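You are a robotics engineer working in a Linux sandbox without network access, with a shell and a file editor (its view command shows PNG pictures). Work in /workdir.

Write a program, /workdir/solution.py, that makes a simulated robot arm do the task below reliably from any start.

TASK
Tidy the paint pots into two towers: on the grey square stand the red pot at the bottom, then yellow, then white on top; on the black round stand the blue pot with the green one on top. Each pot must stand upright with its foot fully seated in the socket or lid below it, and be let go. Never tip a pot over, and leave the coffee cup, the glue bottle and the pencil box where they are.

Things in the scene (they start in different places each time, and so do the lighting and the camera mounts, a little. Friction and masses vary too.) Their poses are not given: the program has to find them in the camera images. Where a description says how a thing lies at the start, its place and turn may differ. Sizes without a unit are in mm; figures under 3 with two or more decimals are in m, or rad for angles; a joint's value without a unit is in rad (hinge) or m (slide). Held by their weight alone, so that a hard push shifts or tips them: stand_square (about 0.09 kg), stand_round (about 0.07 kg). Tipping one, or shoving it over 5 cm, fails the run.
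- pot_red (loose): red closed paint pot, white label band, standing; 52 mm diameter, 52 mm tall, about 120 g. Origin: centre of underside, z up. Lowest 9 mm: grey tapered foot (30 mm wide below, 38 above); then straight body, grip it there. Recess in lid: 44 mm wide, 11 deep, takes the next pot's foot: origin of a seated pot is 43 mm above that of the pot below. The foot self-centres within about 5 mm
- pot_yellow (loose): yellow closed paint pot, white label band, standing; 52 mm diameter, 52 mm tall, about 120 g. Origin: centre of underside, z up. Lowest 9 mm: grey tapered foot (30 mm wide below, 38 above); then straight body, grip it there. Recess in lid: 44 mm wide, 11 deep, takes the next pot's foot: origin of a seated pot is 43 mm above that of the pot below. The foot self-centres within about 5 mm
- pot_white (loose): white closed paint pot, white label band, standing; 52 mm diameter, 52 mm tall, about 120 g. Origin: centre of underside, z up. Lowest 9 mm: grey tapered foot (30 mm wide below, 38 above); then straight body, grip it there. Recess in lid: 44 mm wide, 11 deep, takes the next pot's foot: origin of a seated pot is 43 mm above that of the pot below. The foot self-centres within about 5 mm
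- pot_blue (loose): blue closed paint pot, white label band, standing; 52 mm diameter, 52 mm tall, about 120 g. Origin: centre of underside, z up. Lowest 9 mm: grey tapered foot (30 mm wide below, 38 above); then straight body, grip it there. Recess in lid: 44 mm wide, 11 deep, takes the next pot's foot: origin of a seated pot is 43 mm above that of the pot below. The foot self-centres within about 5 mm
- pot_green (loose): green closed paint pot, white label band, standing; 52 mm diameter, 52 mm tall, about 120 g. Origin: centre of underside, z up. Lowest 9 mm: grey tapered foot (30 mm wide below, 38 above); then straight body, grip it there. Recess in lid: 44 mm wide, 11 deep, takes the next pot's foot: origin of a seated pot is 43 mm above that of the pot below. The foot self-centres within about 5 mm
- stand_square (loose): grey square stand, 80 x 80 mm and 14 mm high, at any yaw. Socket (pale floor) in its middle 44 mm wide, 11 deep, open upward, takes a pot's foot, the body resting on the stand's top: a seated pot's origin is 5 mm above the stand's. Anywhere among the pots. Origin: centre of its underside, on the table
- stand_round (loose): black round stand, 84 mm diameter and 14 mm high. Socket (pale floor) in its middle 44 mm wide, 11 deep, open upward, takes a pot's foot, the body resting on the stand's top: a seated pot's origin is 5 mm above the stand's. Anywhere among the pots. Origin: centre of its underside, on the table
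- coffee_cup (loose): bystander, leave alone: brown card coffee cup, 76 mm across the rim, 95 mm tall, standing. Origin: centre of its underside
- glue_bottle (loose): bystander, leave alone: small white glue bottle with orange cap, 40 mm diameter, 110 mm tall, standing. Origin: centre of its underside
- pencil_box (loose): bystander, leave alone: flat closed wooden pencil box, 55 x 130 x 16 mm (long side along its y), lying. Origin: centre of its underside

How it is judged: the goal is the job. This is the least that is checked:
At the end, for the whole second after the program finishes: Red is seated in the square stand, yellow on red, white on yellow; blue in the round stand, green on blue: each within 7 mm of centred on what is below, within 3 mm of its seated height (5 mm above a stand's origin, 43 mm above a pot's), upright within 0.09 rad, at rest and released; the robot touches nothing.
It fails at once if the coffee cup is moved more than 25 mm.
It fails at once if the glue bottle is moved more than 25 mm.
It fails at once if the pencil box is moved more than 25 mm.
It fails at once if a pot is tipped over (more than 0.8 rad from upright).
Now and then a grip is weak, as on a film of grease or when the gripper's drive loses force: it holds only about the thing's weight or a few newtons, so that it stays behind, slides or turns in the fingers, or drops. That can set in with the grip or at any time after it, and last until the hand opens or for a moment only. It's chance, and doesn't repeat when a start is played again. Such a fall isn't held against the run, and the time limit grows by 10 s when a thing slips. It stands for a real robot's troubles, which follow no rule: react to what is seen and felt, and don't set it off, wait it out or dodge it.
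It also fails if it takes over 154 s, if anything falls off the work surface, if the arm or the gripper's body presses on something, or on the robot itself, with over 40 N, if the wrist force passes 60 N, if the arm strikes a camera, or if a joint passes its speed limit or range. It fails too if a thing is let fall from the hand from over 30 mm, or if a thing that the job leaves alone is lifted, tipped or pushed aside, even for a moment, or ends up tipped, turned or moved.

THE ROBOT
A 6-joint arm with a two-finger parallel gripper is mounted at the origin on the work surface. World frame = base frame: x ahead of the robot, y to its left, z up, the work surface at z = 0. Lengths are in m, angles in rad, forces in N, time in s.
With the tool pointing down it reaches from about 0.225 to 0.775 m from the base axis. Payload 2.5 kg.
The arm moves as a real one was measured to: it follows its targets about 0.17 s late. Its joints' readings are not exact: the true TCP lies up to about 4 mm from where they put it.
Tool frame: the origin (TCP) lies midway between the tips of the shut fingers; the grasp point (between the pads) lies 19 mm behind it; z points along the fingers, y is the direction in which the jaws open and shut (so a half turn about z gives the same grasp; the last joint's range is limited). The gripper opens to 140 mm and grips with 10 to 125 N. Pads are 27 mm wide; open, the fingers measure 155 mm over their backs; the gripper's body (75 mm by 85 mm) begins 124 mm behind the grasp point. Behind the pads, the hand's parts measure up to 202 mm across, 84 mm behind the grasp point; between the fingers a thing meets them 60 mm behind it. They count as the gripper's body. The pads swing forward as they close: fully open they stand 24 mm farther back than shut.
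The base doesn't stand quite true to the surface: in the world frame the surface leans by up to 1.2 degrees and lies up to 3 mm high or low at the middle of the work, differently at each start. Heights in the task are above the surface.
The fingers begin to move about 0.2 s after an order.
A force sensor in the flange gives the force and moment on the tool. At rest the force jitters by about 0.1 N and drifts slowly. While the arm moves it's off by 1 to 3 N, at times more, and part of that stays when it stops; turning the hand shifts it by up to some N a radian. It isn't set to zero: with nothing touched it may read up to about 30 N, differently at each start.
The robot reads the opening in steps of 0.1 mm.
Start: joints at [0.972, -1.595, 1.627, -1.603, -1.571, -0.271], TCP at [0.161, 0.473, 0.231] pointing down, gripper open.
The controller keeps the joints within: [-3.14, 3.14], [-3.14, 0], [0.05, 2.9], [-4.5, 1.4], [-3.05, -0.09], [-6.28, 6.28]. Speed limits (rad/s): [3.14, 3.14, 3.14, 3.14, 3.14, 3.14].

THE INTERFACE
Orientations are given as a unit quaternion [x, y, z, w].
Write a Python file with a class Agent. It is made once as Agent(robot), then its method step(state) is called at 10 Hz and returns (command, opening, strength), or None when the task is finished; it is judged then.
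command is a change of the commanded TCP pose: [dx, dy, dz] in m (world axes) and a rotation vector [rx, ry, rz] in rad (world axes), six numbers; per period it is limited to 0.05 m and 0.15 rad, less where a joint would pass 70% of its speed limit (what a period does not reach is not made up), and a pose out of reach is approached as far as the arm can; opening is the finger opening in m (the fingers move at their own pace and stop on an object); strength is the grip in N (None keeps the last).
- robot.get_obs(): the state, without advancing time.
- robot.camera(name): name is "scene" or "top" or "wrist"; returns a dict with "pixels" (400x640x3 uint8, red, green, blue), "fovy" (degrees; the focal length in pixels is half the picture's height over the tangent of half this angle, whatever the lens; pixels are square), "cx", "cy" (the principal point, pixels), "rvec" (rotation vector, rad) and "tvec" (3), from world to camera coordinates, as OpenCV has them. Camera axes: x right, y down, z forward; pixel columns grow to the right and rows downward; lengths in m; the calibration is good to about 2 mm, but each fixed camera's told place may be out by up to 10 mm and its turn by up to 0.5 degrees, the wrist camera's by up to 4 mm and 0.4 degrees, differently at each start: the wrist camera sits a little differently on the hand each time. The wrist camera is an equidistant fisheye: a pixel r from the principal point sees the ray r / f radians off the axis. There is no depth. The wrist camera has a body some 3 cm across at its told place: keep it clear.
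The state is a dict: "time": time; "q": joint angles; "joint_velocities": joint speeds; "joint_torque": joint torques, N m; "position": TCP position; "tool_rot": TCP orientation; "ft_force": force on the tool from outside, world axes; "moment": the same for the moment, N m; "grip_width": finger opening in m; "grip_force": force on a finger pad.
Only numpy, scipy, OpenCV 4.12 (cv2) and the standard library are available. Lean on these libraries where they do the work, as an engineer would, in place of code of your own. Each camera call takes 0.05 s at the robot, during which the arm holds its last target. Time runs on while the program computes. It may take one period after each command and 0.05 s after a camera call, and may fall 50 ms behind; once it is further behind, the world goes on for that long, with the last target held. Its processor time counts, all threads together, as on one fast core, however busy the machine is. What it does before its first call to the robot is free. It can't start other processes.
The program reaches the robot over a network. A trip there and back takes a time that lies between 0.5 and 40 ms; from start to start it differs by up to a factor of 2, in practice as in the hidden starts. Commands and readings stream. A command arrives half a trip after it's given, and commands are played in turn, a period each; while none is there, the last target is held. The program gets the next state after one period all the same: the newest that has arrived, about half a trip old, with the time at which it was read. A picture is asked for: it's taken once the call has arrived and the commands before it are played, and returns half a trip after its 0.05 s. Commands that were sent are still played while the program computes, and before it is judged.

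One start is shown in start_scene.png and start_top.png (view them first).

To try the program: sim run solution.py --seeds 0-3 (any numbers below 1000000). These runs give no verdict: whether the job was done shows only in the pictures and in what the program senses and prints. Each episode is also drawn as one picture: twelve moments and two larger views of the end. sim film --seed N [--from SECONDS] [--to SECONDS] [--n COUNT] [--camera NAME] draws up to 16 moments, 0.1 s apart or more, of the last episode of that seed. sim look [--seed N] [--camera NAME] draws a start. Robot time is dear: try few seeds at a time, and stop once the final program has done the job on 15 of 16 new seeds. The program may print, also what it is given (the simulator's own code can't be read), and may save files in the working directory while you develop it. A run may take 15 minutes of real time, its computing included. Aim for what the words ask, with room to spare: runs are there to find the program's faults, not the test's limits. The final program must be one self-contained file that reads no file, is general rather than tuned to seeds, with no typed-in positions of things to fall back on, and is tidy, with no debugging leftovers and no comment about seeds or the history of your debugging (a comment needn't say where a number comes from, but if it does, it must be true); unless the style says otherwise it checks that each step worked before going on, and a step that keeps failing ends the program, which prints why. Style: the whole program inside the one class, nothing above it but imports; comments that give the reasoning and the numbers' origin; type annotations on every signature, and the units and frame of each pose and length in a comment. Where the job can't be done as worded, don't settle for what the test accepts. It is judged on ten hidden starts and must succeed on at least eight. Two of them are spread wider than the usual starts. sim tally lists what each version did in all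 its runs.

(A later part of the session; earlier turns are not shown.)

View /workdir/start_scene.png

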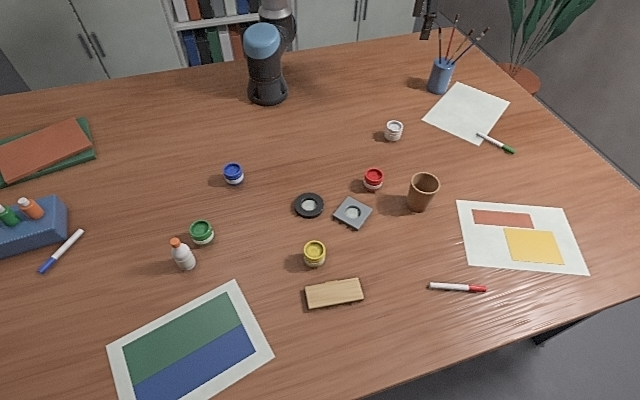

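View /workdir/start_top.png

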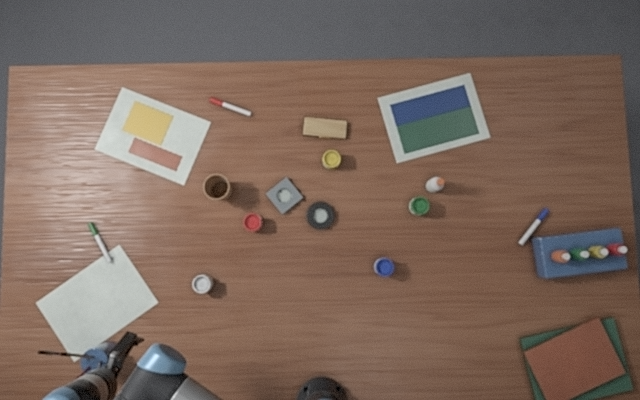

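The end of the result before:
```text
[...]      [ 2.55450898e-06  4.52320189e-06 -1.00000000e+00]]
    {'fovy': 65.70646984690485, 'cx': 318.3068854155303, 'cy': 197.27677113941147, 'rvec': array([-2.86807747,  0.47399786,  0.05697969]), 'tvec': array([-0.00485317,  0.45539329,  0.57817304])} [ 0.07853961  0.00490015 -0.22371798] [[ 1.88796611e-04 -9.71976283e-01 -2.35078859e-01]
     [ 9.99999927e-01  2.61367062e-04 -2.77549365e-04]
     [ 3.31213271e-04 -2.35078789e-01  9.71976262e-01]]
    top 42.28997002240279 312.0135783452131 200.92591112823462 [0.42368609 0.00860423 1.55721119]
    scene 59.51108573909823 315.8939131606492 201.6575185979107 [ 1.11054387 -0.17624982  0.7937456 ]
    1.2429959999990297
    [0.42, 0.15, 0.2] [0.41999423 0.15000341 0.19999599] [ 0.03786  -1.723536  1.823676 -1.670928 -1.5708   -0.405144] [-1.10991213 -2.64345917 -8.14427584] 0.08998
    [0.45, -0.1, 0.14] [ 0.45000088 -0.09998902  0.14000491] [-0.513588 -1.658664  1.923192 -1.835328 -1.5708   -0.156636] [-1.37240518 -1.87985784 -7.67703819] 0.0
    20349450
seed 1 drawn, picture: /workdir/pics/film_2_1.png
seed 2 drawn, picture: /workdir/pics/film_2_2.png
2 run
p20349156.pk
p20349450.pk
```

```bash
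cd /workdir; python3 -c "
import cv2,numpy as np,pickle,glob
rows=[]
for f in sorted(glob.glob('d/p*.pk')):
    log,tr=pickle.load(open(f,'rb'))
    rows.append(np.vstack([cv2.resize(log[i][1]['pixels'][...,::-1],None,fx=1.5,fy=1.5,interpolation=cv2.INTER_CUBIC) for i in (3,6,5)]))
cv2.imwrite('m.png',np.hstack(rows))
for s in tr: print(round(s['time'],2),s['position'].round(4),s['ft_force'].round(2),s['grip_width'],s['grip_force'])
"
```

View /workdir/m.png

```text
0.0 [0.161  0.4734 0.2312] [-0.25 -1.86 -8.17] 0.14003000000000002 0.0
0.27 [0.1611 0.4732 0.2312] [-0.28 -1.87 -8.19] 0.14003000000000002 0.0
0.37 [0.1623 0.4718 0.231 ] [-1.13 -1.59 -8.28] 0.14003000000000002 0.0
0.47 [0.1659 0.4673 0.2306] [-0.14 -1.   -8.83] 0.11979000000000001 0.0
0.57 [0.1725 0.4592 0.2298] [-0.84 -0.7  -8.35] 0.09471 0.0
0.67 [0.1819 0.4476 0.2287] [-0.68 -0.38 -8.54] 0.08998 0.0
0.77 [0.194  0.4329 0.2274] [-0.86 -2.51 -8.87] 0.08998 0.0
0.87 [0.2082 0.4154 0.2257] [-0.4  -2.51 -8.11] 0.08998 0.0
0.97 [0.2242 0.3956 0.2238] [-1.31 -1.74 -6.37] 0.08998 0.0
1.07 [0.2416 0.3741 0.2217] [-1.06 -2.74 -7.27] 0.08998 0.0
1.17 [0.26   0.3514 0.2195] [-1.4  -2.65 -7.64] 0.08998 0.0
1.27 [0.279  0.3278 0.2172] [-2.1  -2.56 -8.59] 0.08998 0.0
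1.37 [0.2982 0.3039 0.2149] [-1.11 -2.9  -9.76] 0.08998 0.0
1.47 [0.3172 0.2802 0.2126] [-0.14 -2.22 -9.52] 0.08998 0.0
1.57 [0.3357 0.257  0.2103] [-1.62 -1.74 -8.13] 0.08998 0.0
1.67 [0.3532 0.235  0.2081] [-2.1  -2.42 -8.92] 0.08998 0.0
1.77 [0.3694 0.2145 0.2062] [-0.47 -3.16 -9.24] 0.08998 0.0
1.87 [0.3839 0.1961 0.2044] [-0.38 -3.48 -8.41] 0.08998 0.0
1.97 [0.3964 0.1803 0.2029] [-0.53 -2.21 -7.83] 0.08998 0.0
2.07 [0.4064 0.1676 0.2017] [-0.32 -3.6  -8.99] 0.08998 0.0
2.17 [0.4135 0.1584 0.2008] [-0.92 -3.34 -7.95] 0.08998 0.0
2.27 [0.4176 0.1531 0.2003] [-0.78 -2.91 -8.01] 0.08998 0.0
2.37 [0.4192 0.151  0.2001] [-1.32 -2.42 -7.92] 0.08998 0.0
2.47 [0.4198 0.1503 0.2   ] [-1.11 -2.65 -8.48] 0.08998 0.0
2.57 [0.4199 0.1501 0.2   ] [-0.93 -2.86 -8.36] 0.08998 0.0
2.67 [0.42 0.15 0.2 ] [-1.36 -2.55 -8.59] 0.08998 0.0
2.77 [0.42 0.15 0.2 ] [-1.11 -2.64 -8.14] 0.08998 0.0
3.04 [0.42   0.1497 0.1999] [-1.12 -2.11 -7.86] 0.08998 0.0
3.14 [0.4205 0.1466 0.1992] [-1.02 -1.97 -7.93] 0.08998 0.0
3.24 [0.4216 0.1376 0.197 ] [-0.8  -2.29 -8.23] 0.06974 0.0
3.34 [0.4238 0.1217 0.1933] [ 0.27 -2.03 -6.97] 0.044770000000000004 0.0
3.44 [0.4266 0.0999 0.188 ] [-1.93 -1.38 -7.21] 0.01969 0.0
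3.54 [0.4301 0.0737 0.1817] [ 0.2  -1.23 -7.79] 0.00033 0.0
3.64 [0.4337 0.0446 0.1747] [-1.96 -3.46 -6.87] 0.0 0.0
3.74 [0.4375 0.0144 0.1674] [-1.67 -3.26 -7.88] 0.0 0.0
3.84 [ 0.441  -0.0153  0.1604] [-2.24 -2.43 -6.69] 0.0 0.0
3.94 [ 0.4441 -0.0426  0.1538] [-0.34 -1.93 -8.03] 0.0 0.0
4.04 [ 0.4466 -0.0659  0.1482] [ 0.09 -3.88 -8.6 ] 0.0 0.0
4.14 [ 0.4484 -0.0834  0.1439] [-2.66 -3.8  -8.31] 0.0 0.0
4.24 [ 0.4494 -0.0938  0.1414] [-1.89 -3.28 -8.33] 0.0 0.0
4.34 [ 0.4498 -0.098   0.1404] [-0.82 -2.57 -8.18] 0.0 0.0
4.44 [ 0.4499 -0.0994  0.1401] [-1.04 -1.98 -7.93] 0.0 0.0
4.54 [ 0.45   -0.0998  0.14  ] [-1.22 -2.41 -7.54] 0.0 0.0
4.64 [ 0.45   -0.0999  0.14  ] [-1.19 -1.73 -7.03] 0.0 0.0
4.74 [ 0.45 -0.1   0.14] [-1.37 -1.88 -7.68] 0.0 0.0
```

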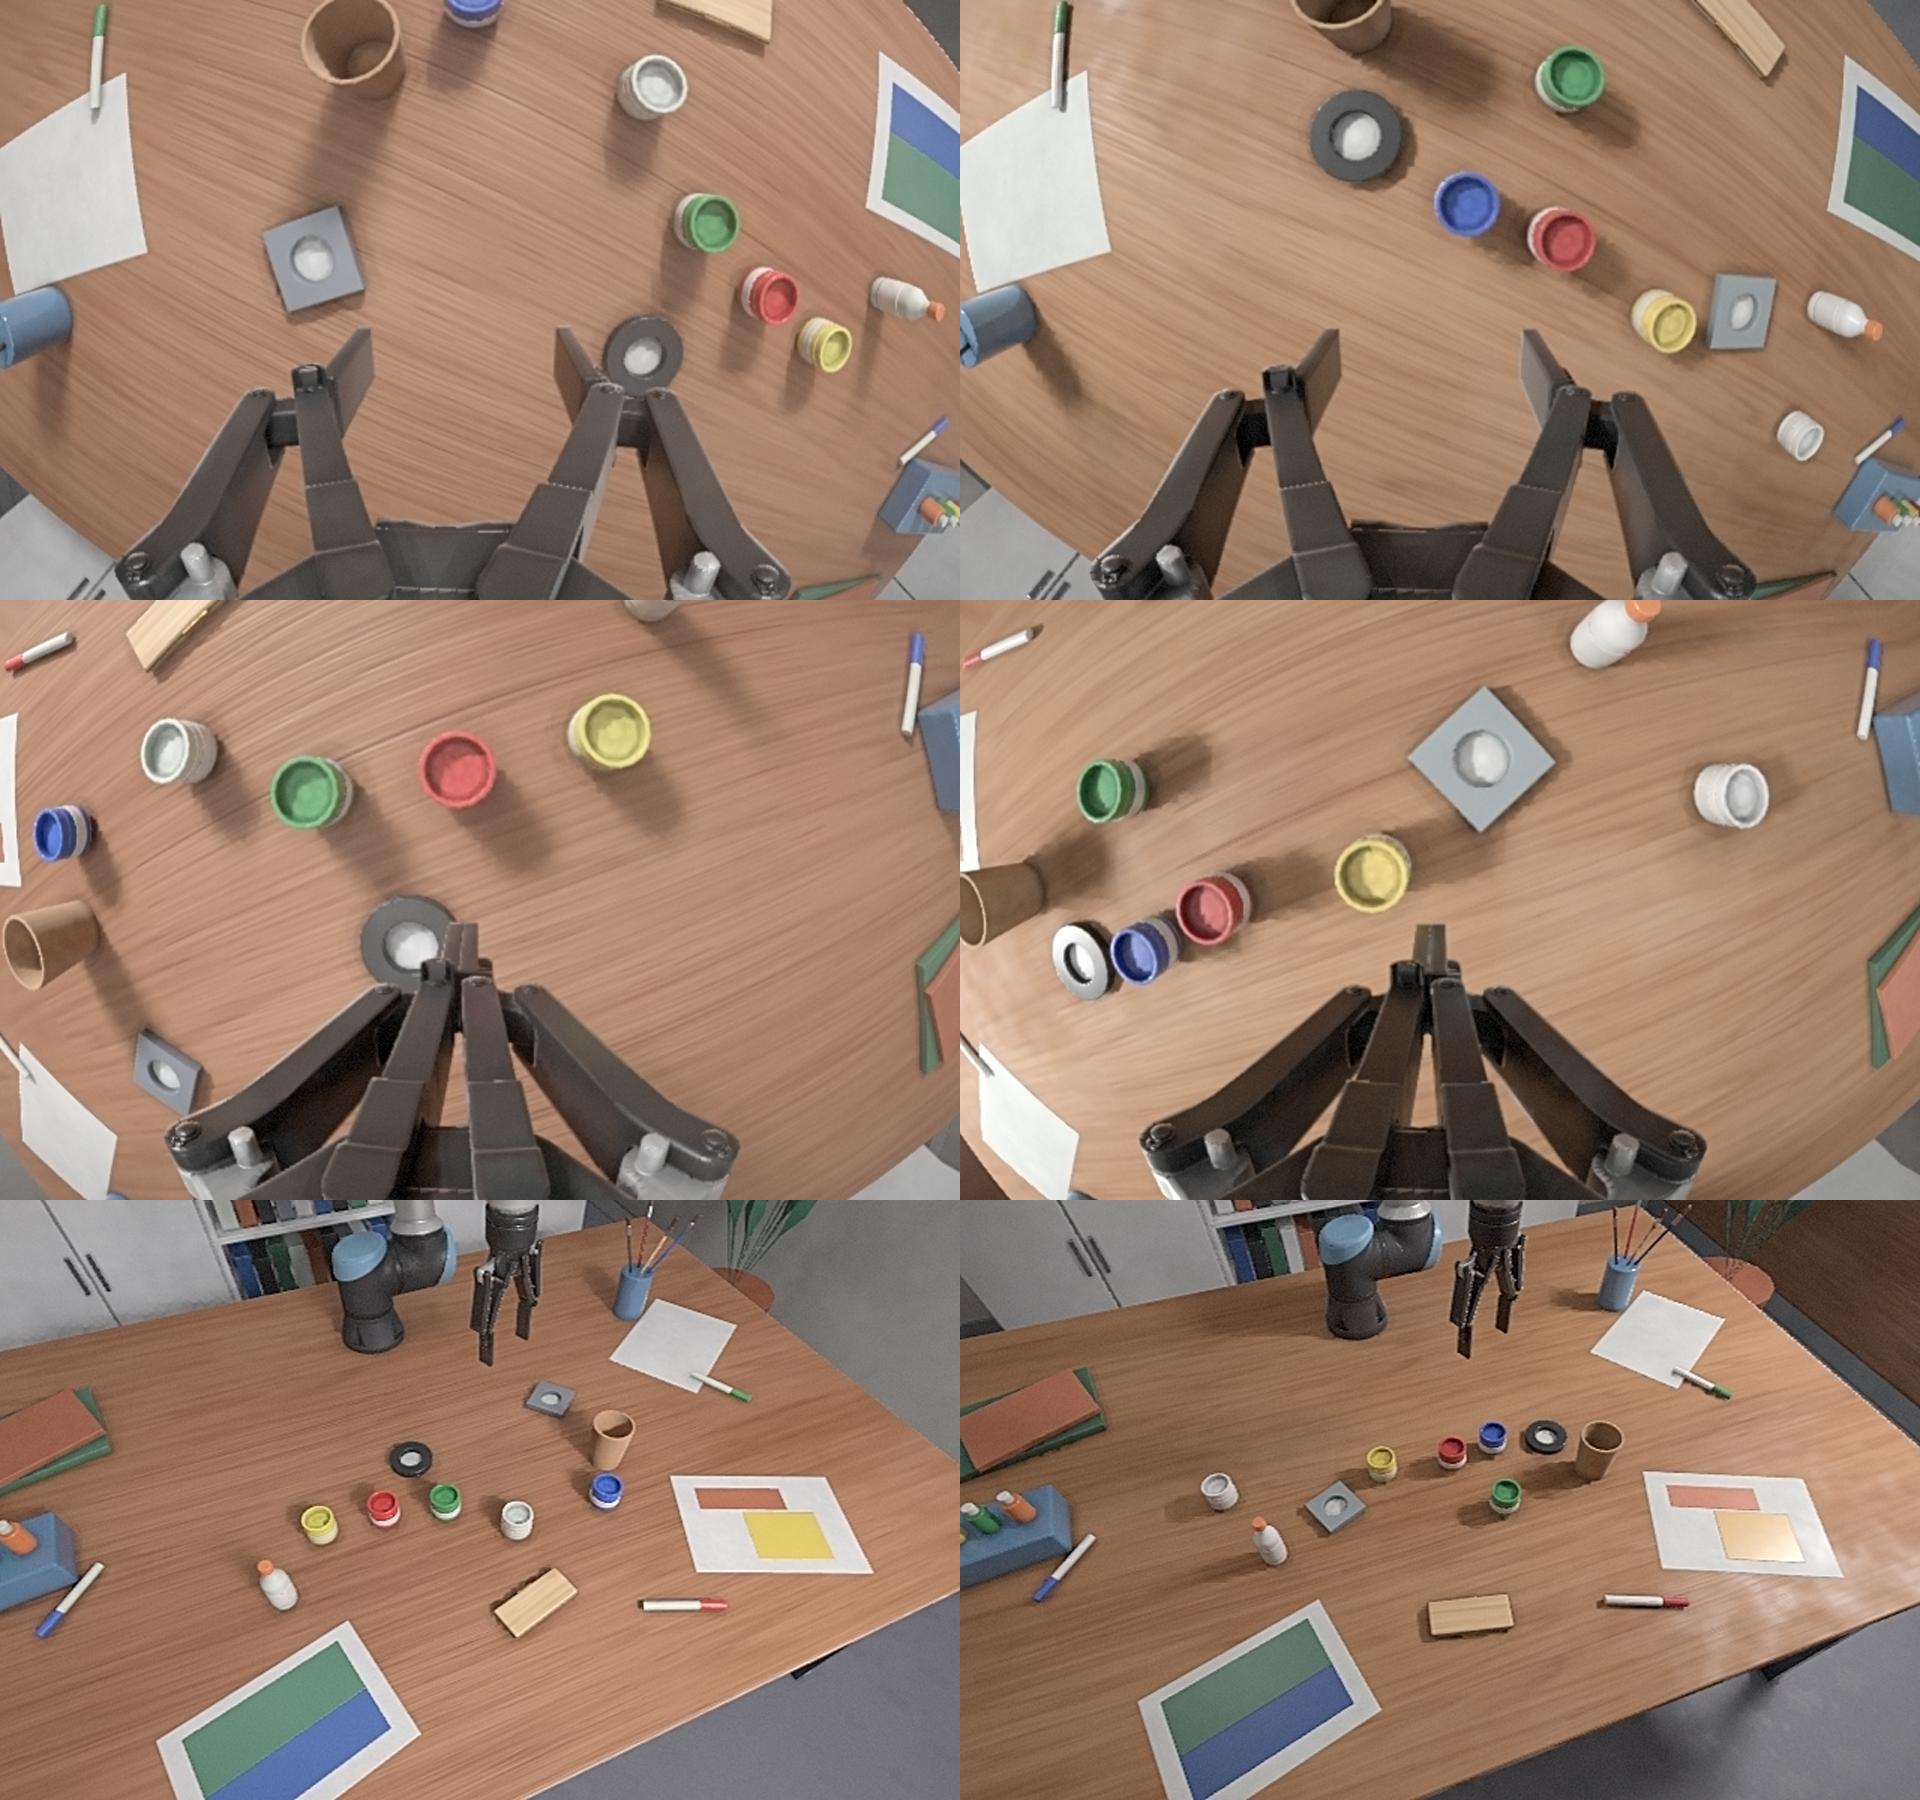

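```bash
cd /workdir; python3 -c "
import cv2,numpy as np,pickle,glob
L=[pickle.load(open(f,'rb'))[0] for f in sorted(glob.glob('d/p*.pk'))]
def c(s,i,x,y): 
    x=int(x/1.5);y=int(y/1.5);return cv2.resize(L[s][i][1]['pixels'][max(y-50,0):max(y-50,0)+100,x-50:x+50,::-1],None,fx=4,fy=4,interpolation=cv2.INTER_CUBIC)
a=[c(0,6,457,168),c(0,6,612,132),c(0,6,308,192),c(0,3,655,85),c(0,3,313,258),c(1,6,521,160),c(1,3,395,135),c(1,3,506,203)]
cv2.imwrite('m.png',np.vstack([np.hstack(a[:4]),np.hstack(a[4:])]))
for l in L:
  for i in (0,1): print(l[i][1]['rvec'],l[i][1]['tvec'])
"; mkdir -p tops; for s in $(seq 1 48); do f=$(sim look --seed $s --camera top | awk '{print $2}'); cp $f tops/$s.png; done; ls tops | wc -l
```

View /workdir/m.png

```text
[ 2.1471347  -2.19115419  0.10147336] [0.03383099 0.58866501 1.50060362]
[ 2.12158411  1.42123273 -0.48236586] [-0.24526896 -0.40852645  1.27662624]
[ 2.17860283 -2.14788076  0.13198977] [-0.00601278  0.60273136  1.49705356]
[ 2.11177841  1.51252202 -0.47479444] [-0.19654697 -0.44672404  1.28693849]
48
```

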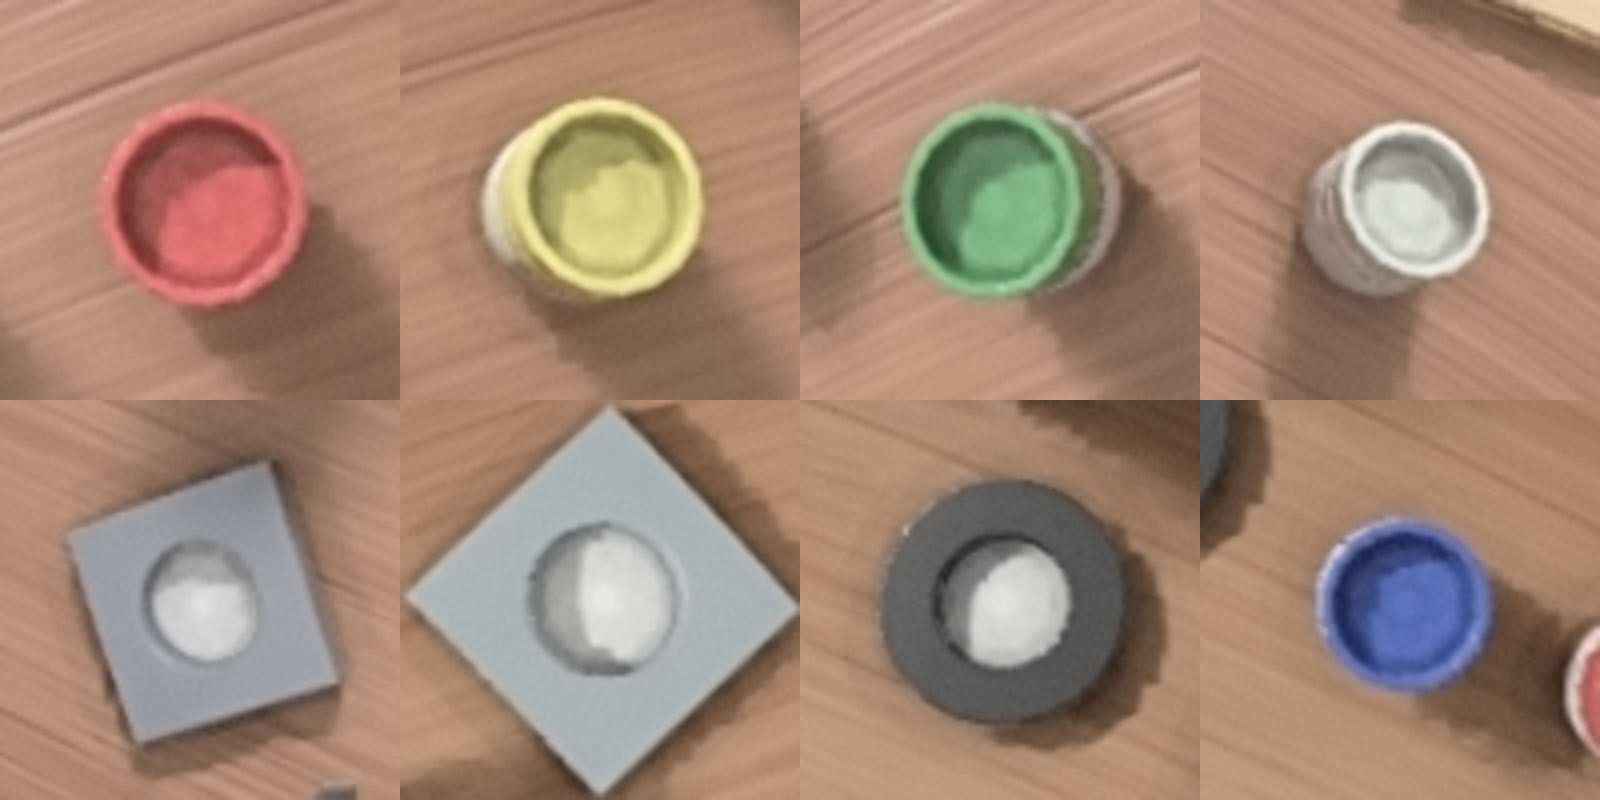

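```bash
cd /workdir; python3 -c "
import cv2,numpy as np
im=[cv2.imread(f'tops/{i}.png')[90:340,130:510] for i in range(7,49)]
cv2.imwrite('m.png',np.vstack([np.hstack(im[i:i+5]) for i in range(0,40,5)]))"
```

View /workdir/m.png

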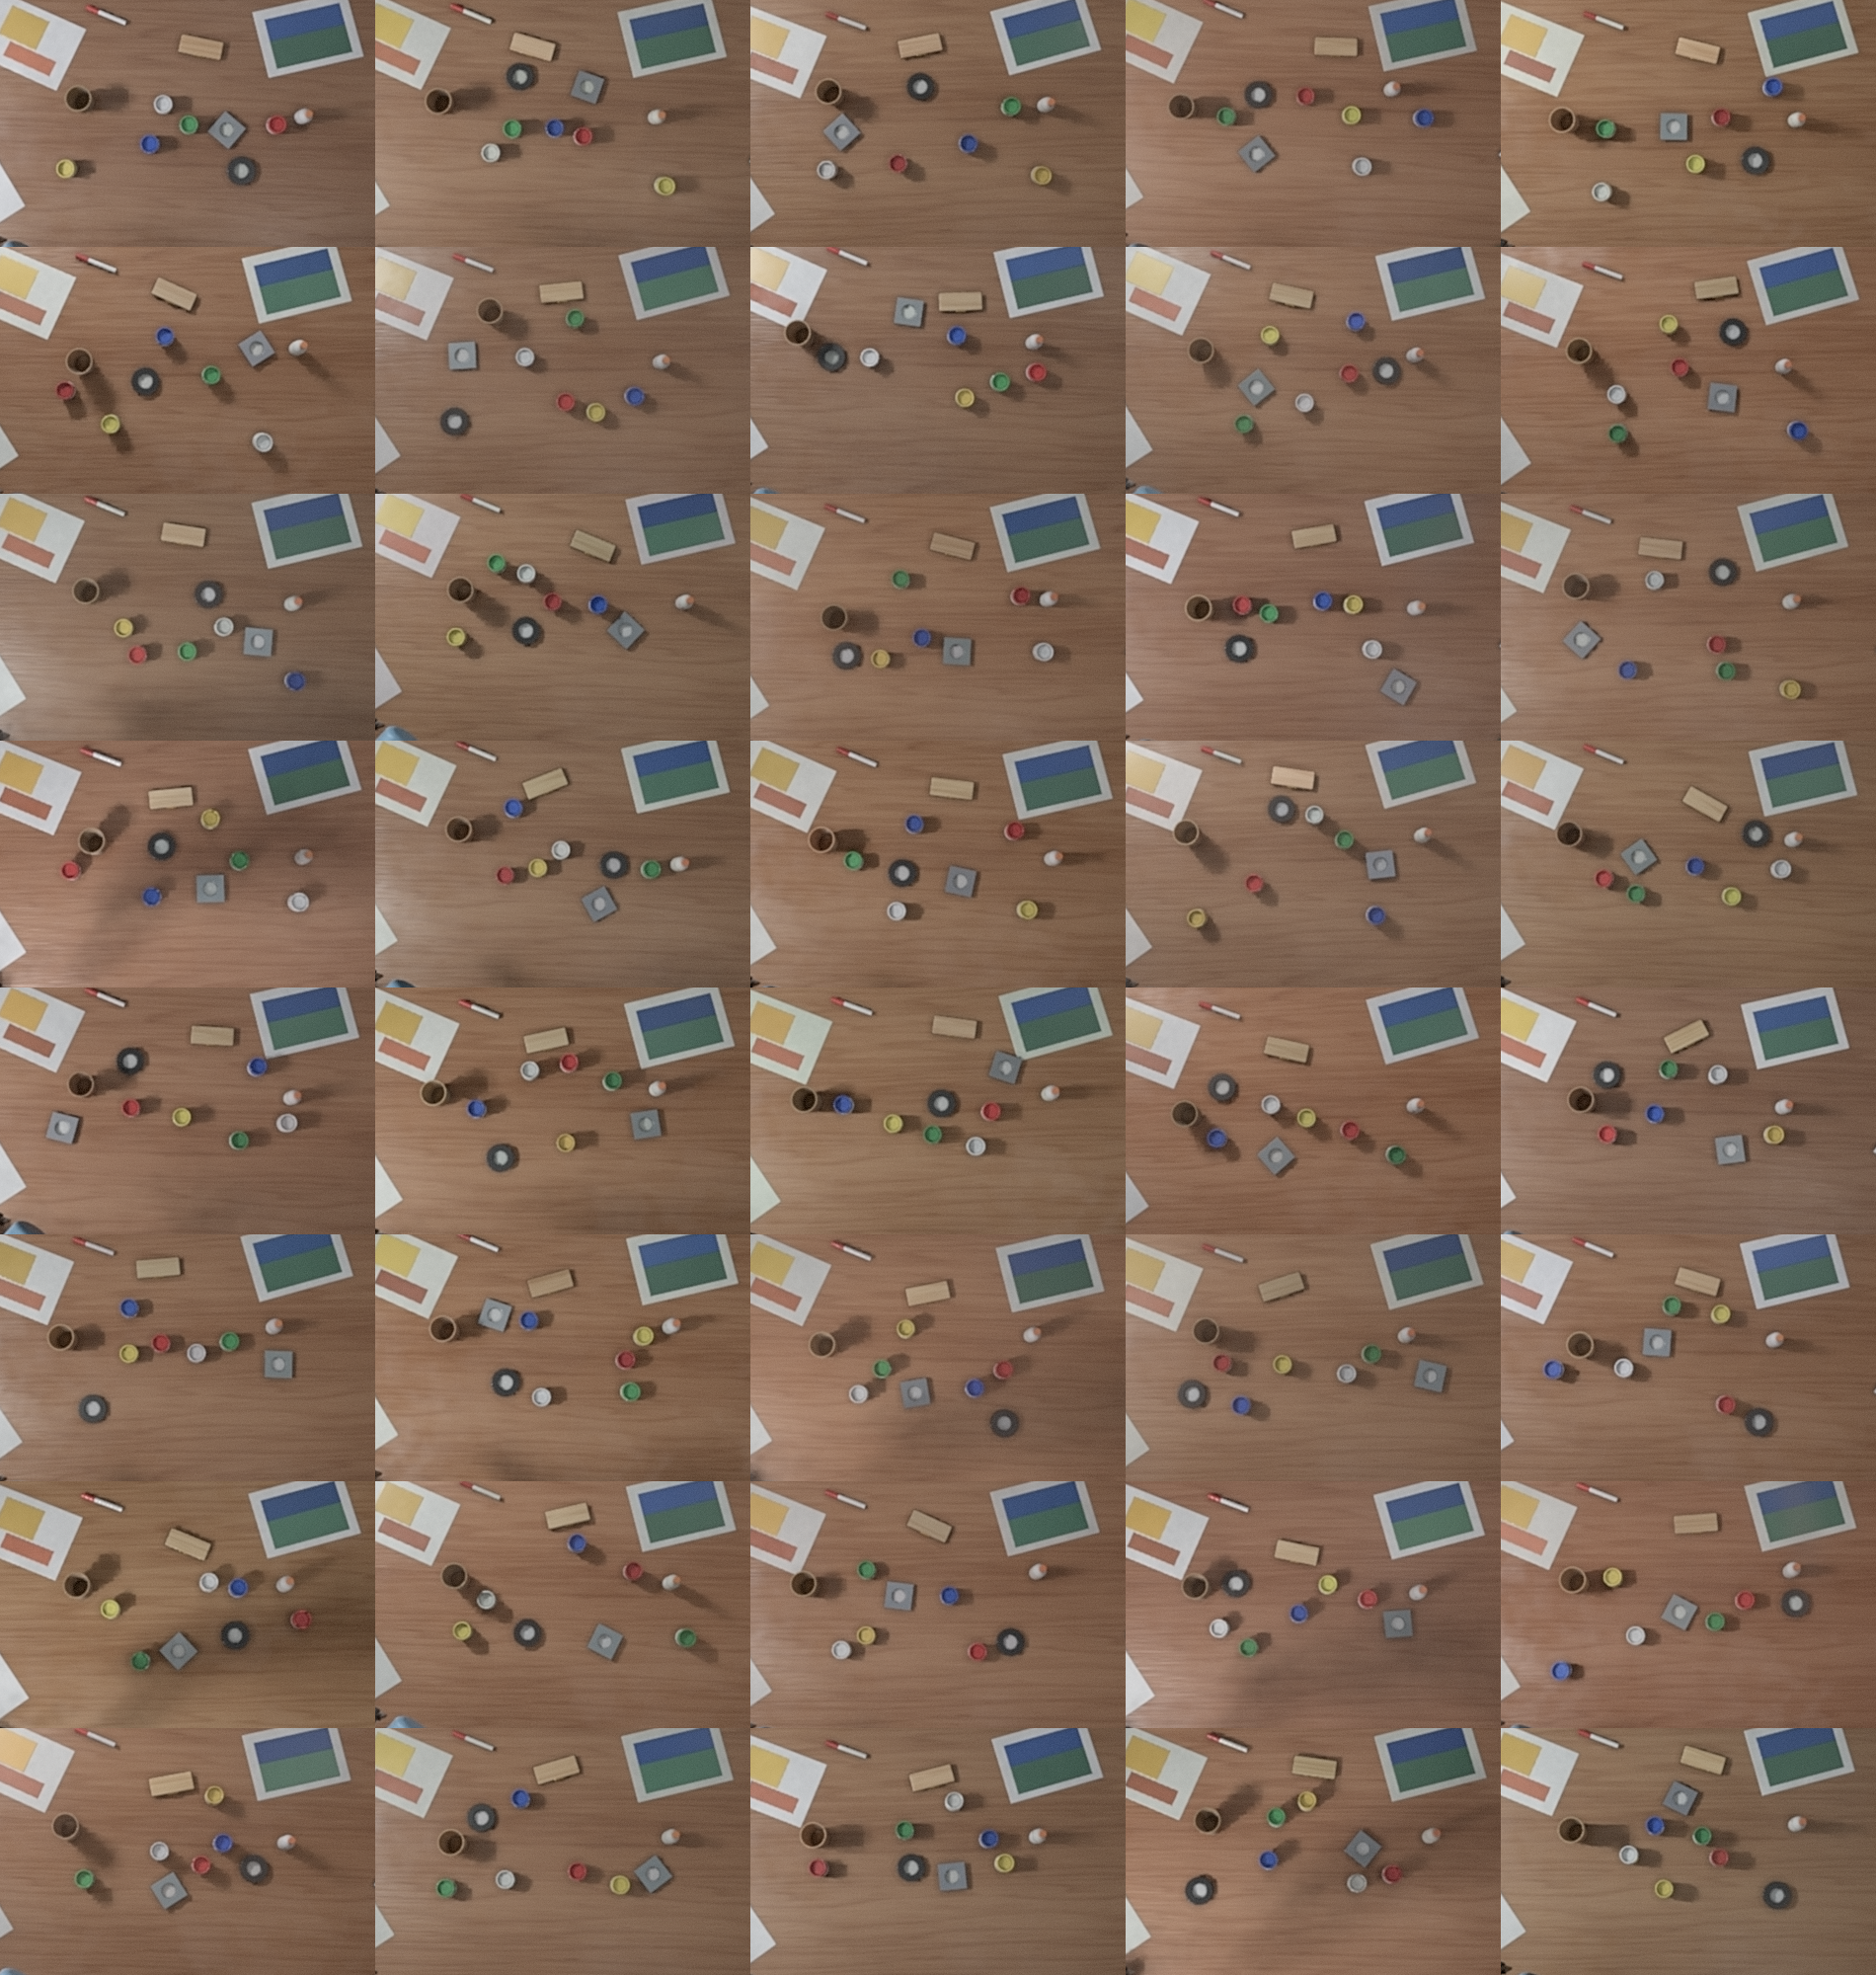

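```bash
cd /workdir; cat > solution.py <<'E'
from typing import Any, Callable, Generator, Optional

import cv2
import numpy as np
from scipy import ndimage
from scipy.optimize import least_squares
from scipy.sparse import coo_matrix
from scipy.sparse.csgraph import dijkstra
from scipy.spatial.transform import Rotation


class Agent:
    POT_HEIGHT = 0.052
    SHAPES = {
        "red": (0.026, 0.052), "yellow": (0.026, 0.052), "white": (0.026, 0.052),
        "blue": (0.026, 0.052), "green": (0.026, 0.052),
        "square": (0.057, 0.014), "round": (0.042, 0.014),
        "cup": (0.038, 0.095), "bottle": (0.020, 0.110),
    }
    POTS = ("red", "yellow", "green", "blue", "white")
    HUES = {"red": (357, 12), "yellow": (54, 14), "green": (135, 40), "blue": (228, 25)}
    CELL = 0.002

    @staticmethod
    def view_of(shot, fisheye):
        rot = Rotation.from_rotvec(shot["rvec"]).as_matrix()
        rgb = shot["pixels"]
        return {"rgb": rgb.astype(np.float32) / 255, "rot": rot, "eye": -rot.T @ shot["tvec"], "fisheye": fisheye,
                "focal": rgb.shape[0] / 2 / np.tan(np.radians(shot["fovy"]) / 2), "centre": np.array([shot["cx"], shot["cy"]])}

    @staticmethod
    def sample(view, points):
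        ray = (points.reshape(-1, points.shape[-2], 3) - view["eye"]) @ view["rot"].T
        side = np.hypot(ray[..., 0], ray[..., 1]) + 1e-9
        gain = np.arctan2(side, ray[..., 2]) / side if view["fisheye"] else 1 / ray[..., 2]
        pixel = (view["focal"] * gain[..., None] * ray[..., :2] + view["centre"]).astype(np.float32)
        rgb = cv2.remap(view["rgb"], pixel, None, cv2.INTER_LINEAR, borderMode=cv2.BORDER_REPLICATE)
        return rgb.reshape(points.shape)

    @staticmethod
    def at_height(view, point, z):
        ray = point - view["eye"]
        return view["eye"] + ray * (z - view["eye"][2]) / ray[2]

    def plan_view(self, view, centre, half):
        axis = np.arange(-half, half, self.CELL)
        x, y = np.meshgrid(axis, axis, indexing="ij")
        points = centre + np.dstack([x, y, np.zeros_like(x)])
        return points, self.sample(view, points)

    def ring_kernel(self, inner, outer, harmonic=0):
        n = int(outer / self.CELL) + 1
        x, y = np.mgrid[-n:n + 1, -n:n + 1] * self.CELL
        ring = (np.hypot(x, y) >= inner) & (np.hypot(x, y) <= outer)
        return ring / ring.sum() * np.exp(1j * harmonic * np.arctan2(y, x))

    def ring_mean(self, image, inner, outer):
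        return cv2.filter2D(image.astype(np.float32), -1, self.ring_kernel(inner, outer).real)

    def likeness(self, rgb, name):
        hue, sat, val = cv2.split(cv2.cvtColor(rgb, cv2.COLOR_RGB2HSV))
        ring = self.ring_mean
        if name in self.HUES:
            mid, width = self.HUES[name]
            off = np.abs((hue - mid + 180) % 360 - 180)
            paint = np.clip(3 * (1.15 - off / width), 0, 1) * np.clip((sat - 0.15) / 0.15, 0, 1)
            return ring(paint, 0, 0.025) - ring(paint, 0.030, 0.042)
        warmth = (rgb[..., 0] - rgb[..., 2]) / (val + 0.02)
        wood = np.median(warmth)
        plain = np.clip((0.75 - warmth / wood) / 0.35, 0, 1) * np.clip((0.42 - sat) / 0.1, 0, 1)
        light = val / np.median(val)
        pale = plain * np.clip((light - 0.6) / 0.25, 0, 1)
        if name == "white":
            return ring(pale, 0, 0.025) - ring(pale, 0.032, 0.044)
        if name == "bottle":
            return ring(pale, 0, 0.020) - 1.5 * ring(pale, 0.034, 0.044)
        if name == "cup":
            grey = cv2.GaussianBlur(np.log(val + 0.02), (0, 0), 1.0)
            slope = cv2.Sobel(grey, -1, 0, 1) + 1j * cv2.Sobel(grey, -1, 1, 0)
            edge = slope ** 2 / (np.abs(slope) ** 2 + 0.15 ** 2)
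            kernel = self.ring_kernel(0.031, 0.041, 2)
            circle = cv2.filter2D(edge.real, -1, kernel.real) + cv2.filter2D(edge.imag, -1, kernel.imag)
            return 1.5 * circle * ring((warmth > 0.5 * wood) & (light < 1.1), 0, 0.028)
        kernel = self.ring_kernel(0.043, 0.052, 4)
        corners = np.hypot(cv2.filter2D(plain, -1, kernel.real), cv2.filter2D(plain, -1, kernel.imag))
        stand = ring(plain, 0, 0.040) - ring(plain, 0.058, 0.066) - ring(plain, 0.043, 0.052) * 0.3
        face = ring(light, 0.026, 0.038)
        if name == "square":
            return stand * np.clip(0.4 + 2.5 * corners, 0, 1)
        return stand * np.clip(1.1 - 2.5 * corners, 0, 1) * np.clip(1.6 - face, 0.5, 1)

    def survey(self, view, middle):
        points, rgb = self.plan_view(view, middle, 0.56)
        reach = np.hypot(points[..., 0], points[..., 1])
        free = (reach > 0.24) & (reach < 0.79) & (points[..., 0] > 0.18)
        found = {}
        for name in ("red", "yellow", "green", "blue", "square", "round", "white", "cup", "bottle"):
            score = np.where(free, self.likeness(rgb, name), -1)
            best = np.unravel_index(score.argmax(), score.shape)
            gap = np.linalg.norm(points - points[best], axis=-1)
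            radius, height = self.SHAPES[name]
            free &= gap > min(radius, 0.042) + 0.018
            found[name] = (self.at_height(view, points[best], 0.05 if name == "bottle" else height), score[best], score[free].max(), points[best])
        return found
E
cat > t1.py <<'E'
import cv2,numpy as np,pickle,glob,time,sys
from solution import Agent
a=Agent.__new__(Agent)
shot=pickle.load(open('d/p20349156.pk','rb'))[0][0][1]
ims=[];S={}
for s in range(1,49):
    shot['pixels']=cv2.imread(f'tops/{s}.png')[...,::-1].copy()
    v=a.view_of(shot,False);t=time.process_time()
    f=a.survey(v,np.array([0.5,0,0.052]));t=time.process_time()-t
    im=shot['pixels'][...,::-1].copy()
    for n,(p,s1,s2,q) in f.items():
        r=v['rot']@(q-v['eye']);u=(r[:2]/r[2]*v['focal']+v['centre']).round().astype(int)
        cv2.circle(im,tuple(u),1,(255,0,255),-1);cv2.putText(im,n[:2],(u[0]+9,u[1]-9),0,0.4,(0,255,255))
        S.setdefault(n,[]).append((s1,s2,s1-s2,*p[:2],np.hypot(*p[:2])))
    ims.append(im[90:340,130:510])
print(t)
for n,v in S.items():
    v=np.array(v);print(n,'min',v.min(0).round(2),'max',v.max(0).round(2),v[:,2].argmin()+1)
cv2.imwrite('m.png',np.vstack([np.hstack(ims[i:i+5]) for i in range(0,30,5)]))
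E
python3 t1.py
```

View /workdir/m.png

```text
1.1492149200000057
red min [ 0.81  0.    0.8   0.36 -0.33  0.42] max [1.   0.03 0.99 0.7  0.36 0.7 ] 6
yellow min [ 0.57  0.03  0.51  0.33 -0.3   0.43] max [1.   0.12 0.97 0.71 0.36 0.72] 19
green min [ 0.68  0.06  0.37  0.37 -0.36  0.4 ] max [0.93 0.4  0.82 0.71 0.34 0.74] 19
blue min [ 0.8   0.    0.53  0.35 -0.33  0.43] max [0.99 0.43 0.99 0.73 0.4  0.73] 38
square min [ 0.76  0.33  0.24  0.34 -0.35  0.41] max [0.9  0.65 0.55 0.73 0.38 0.73] 31
round min [ 0.81  0.28  0.38  0.35 -0.32  0.4 ] max [0.97 0.45 0.63 0.72 0.37 0.73] 38
white min [ 0.97  0.63  0.22  0.33 -0.33  0.4 ] max [1.   0.78 0.37 0.69 0.38 0.7 ] 33
cup min [1.11 0.34 0.45 0.54 0.21 0.62] max [1.25 0.71 0.88 0.72 0.4  0.77] 22
bottle min [ 0.8   0.37  0.2   0.54 -0.35  0.62] max [ 0.95  0.71  0.55  0.64 -0.23  0.73] 31
```

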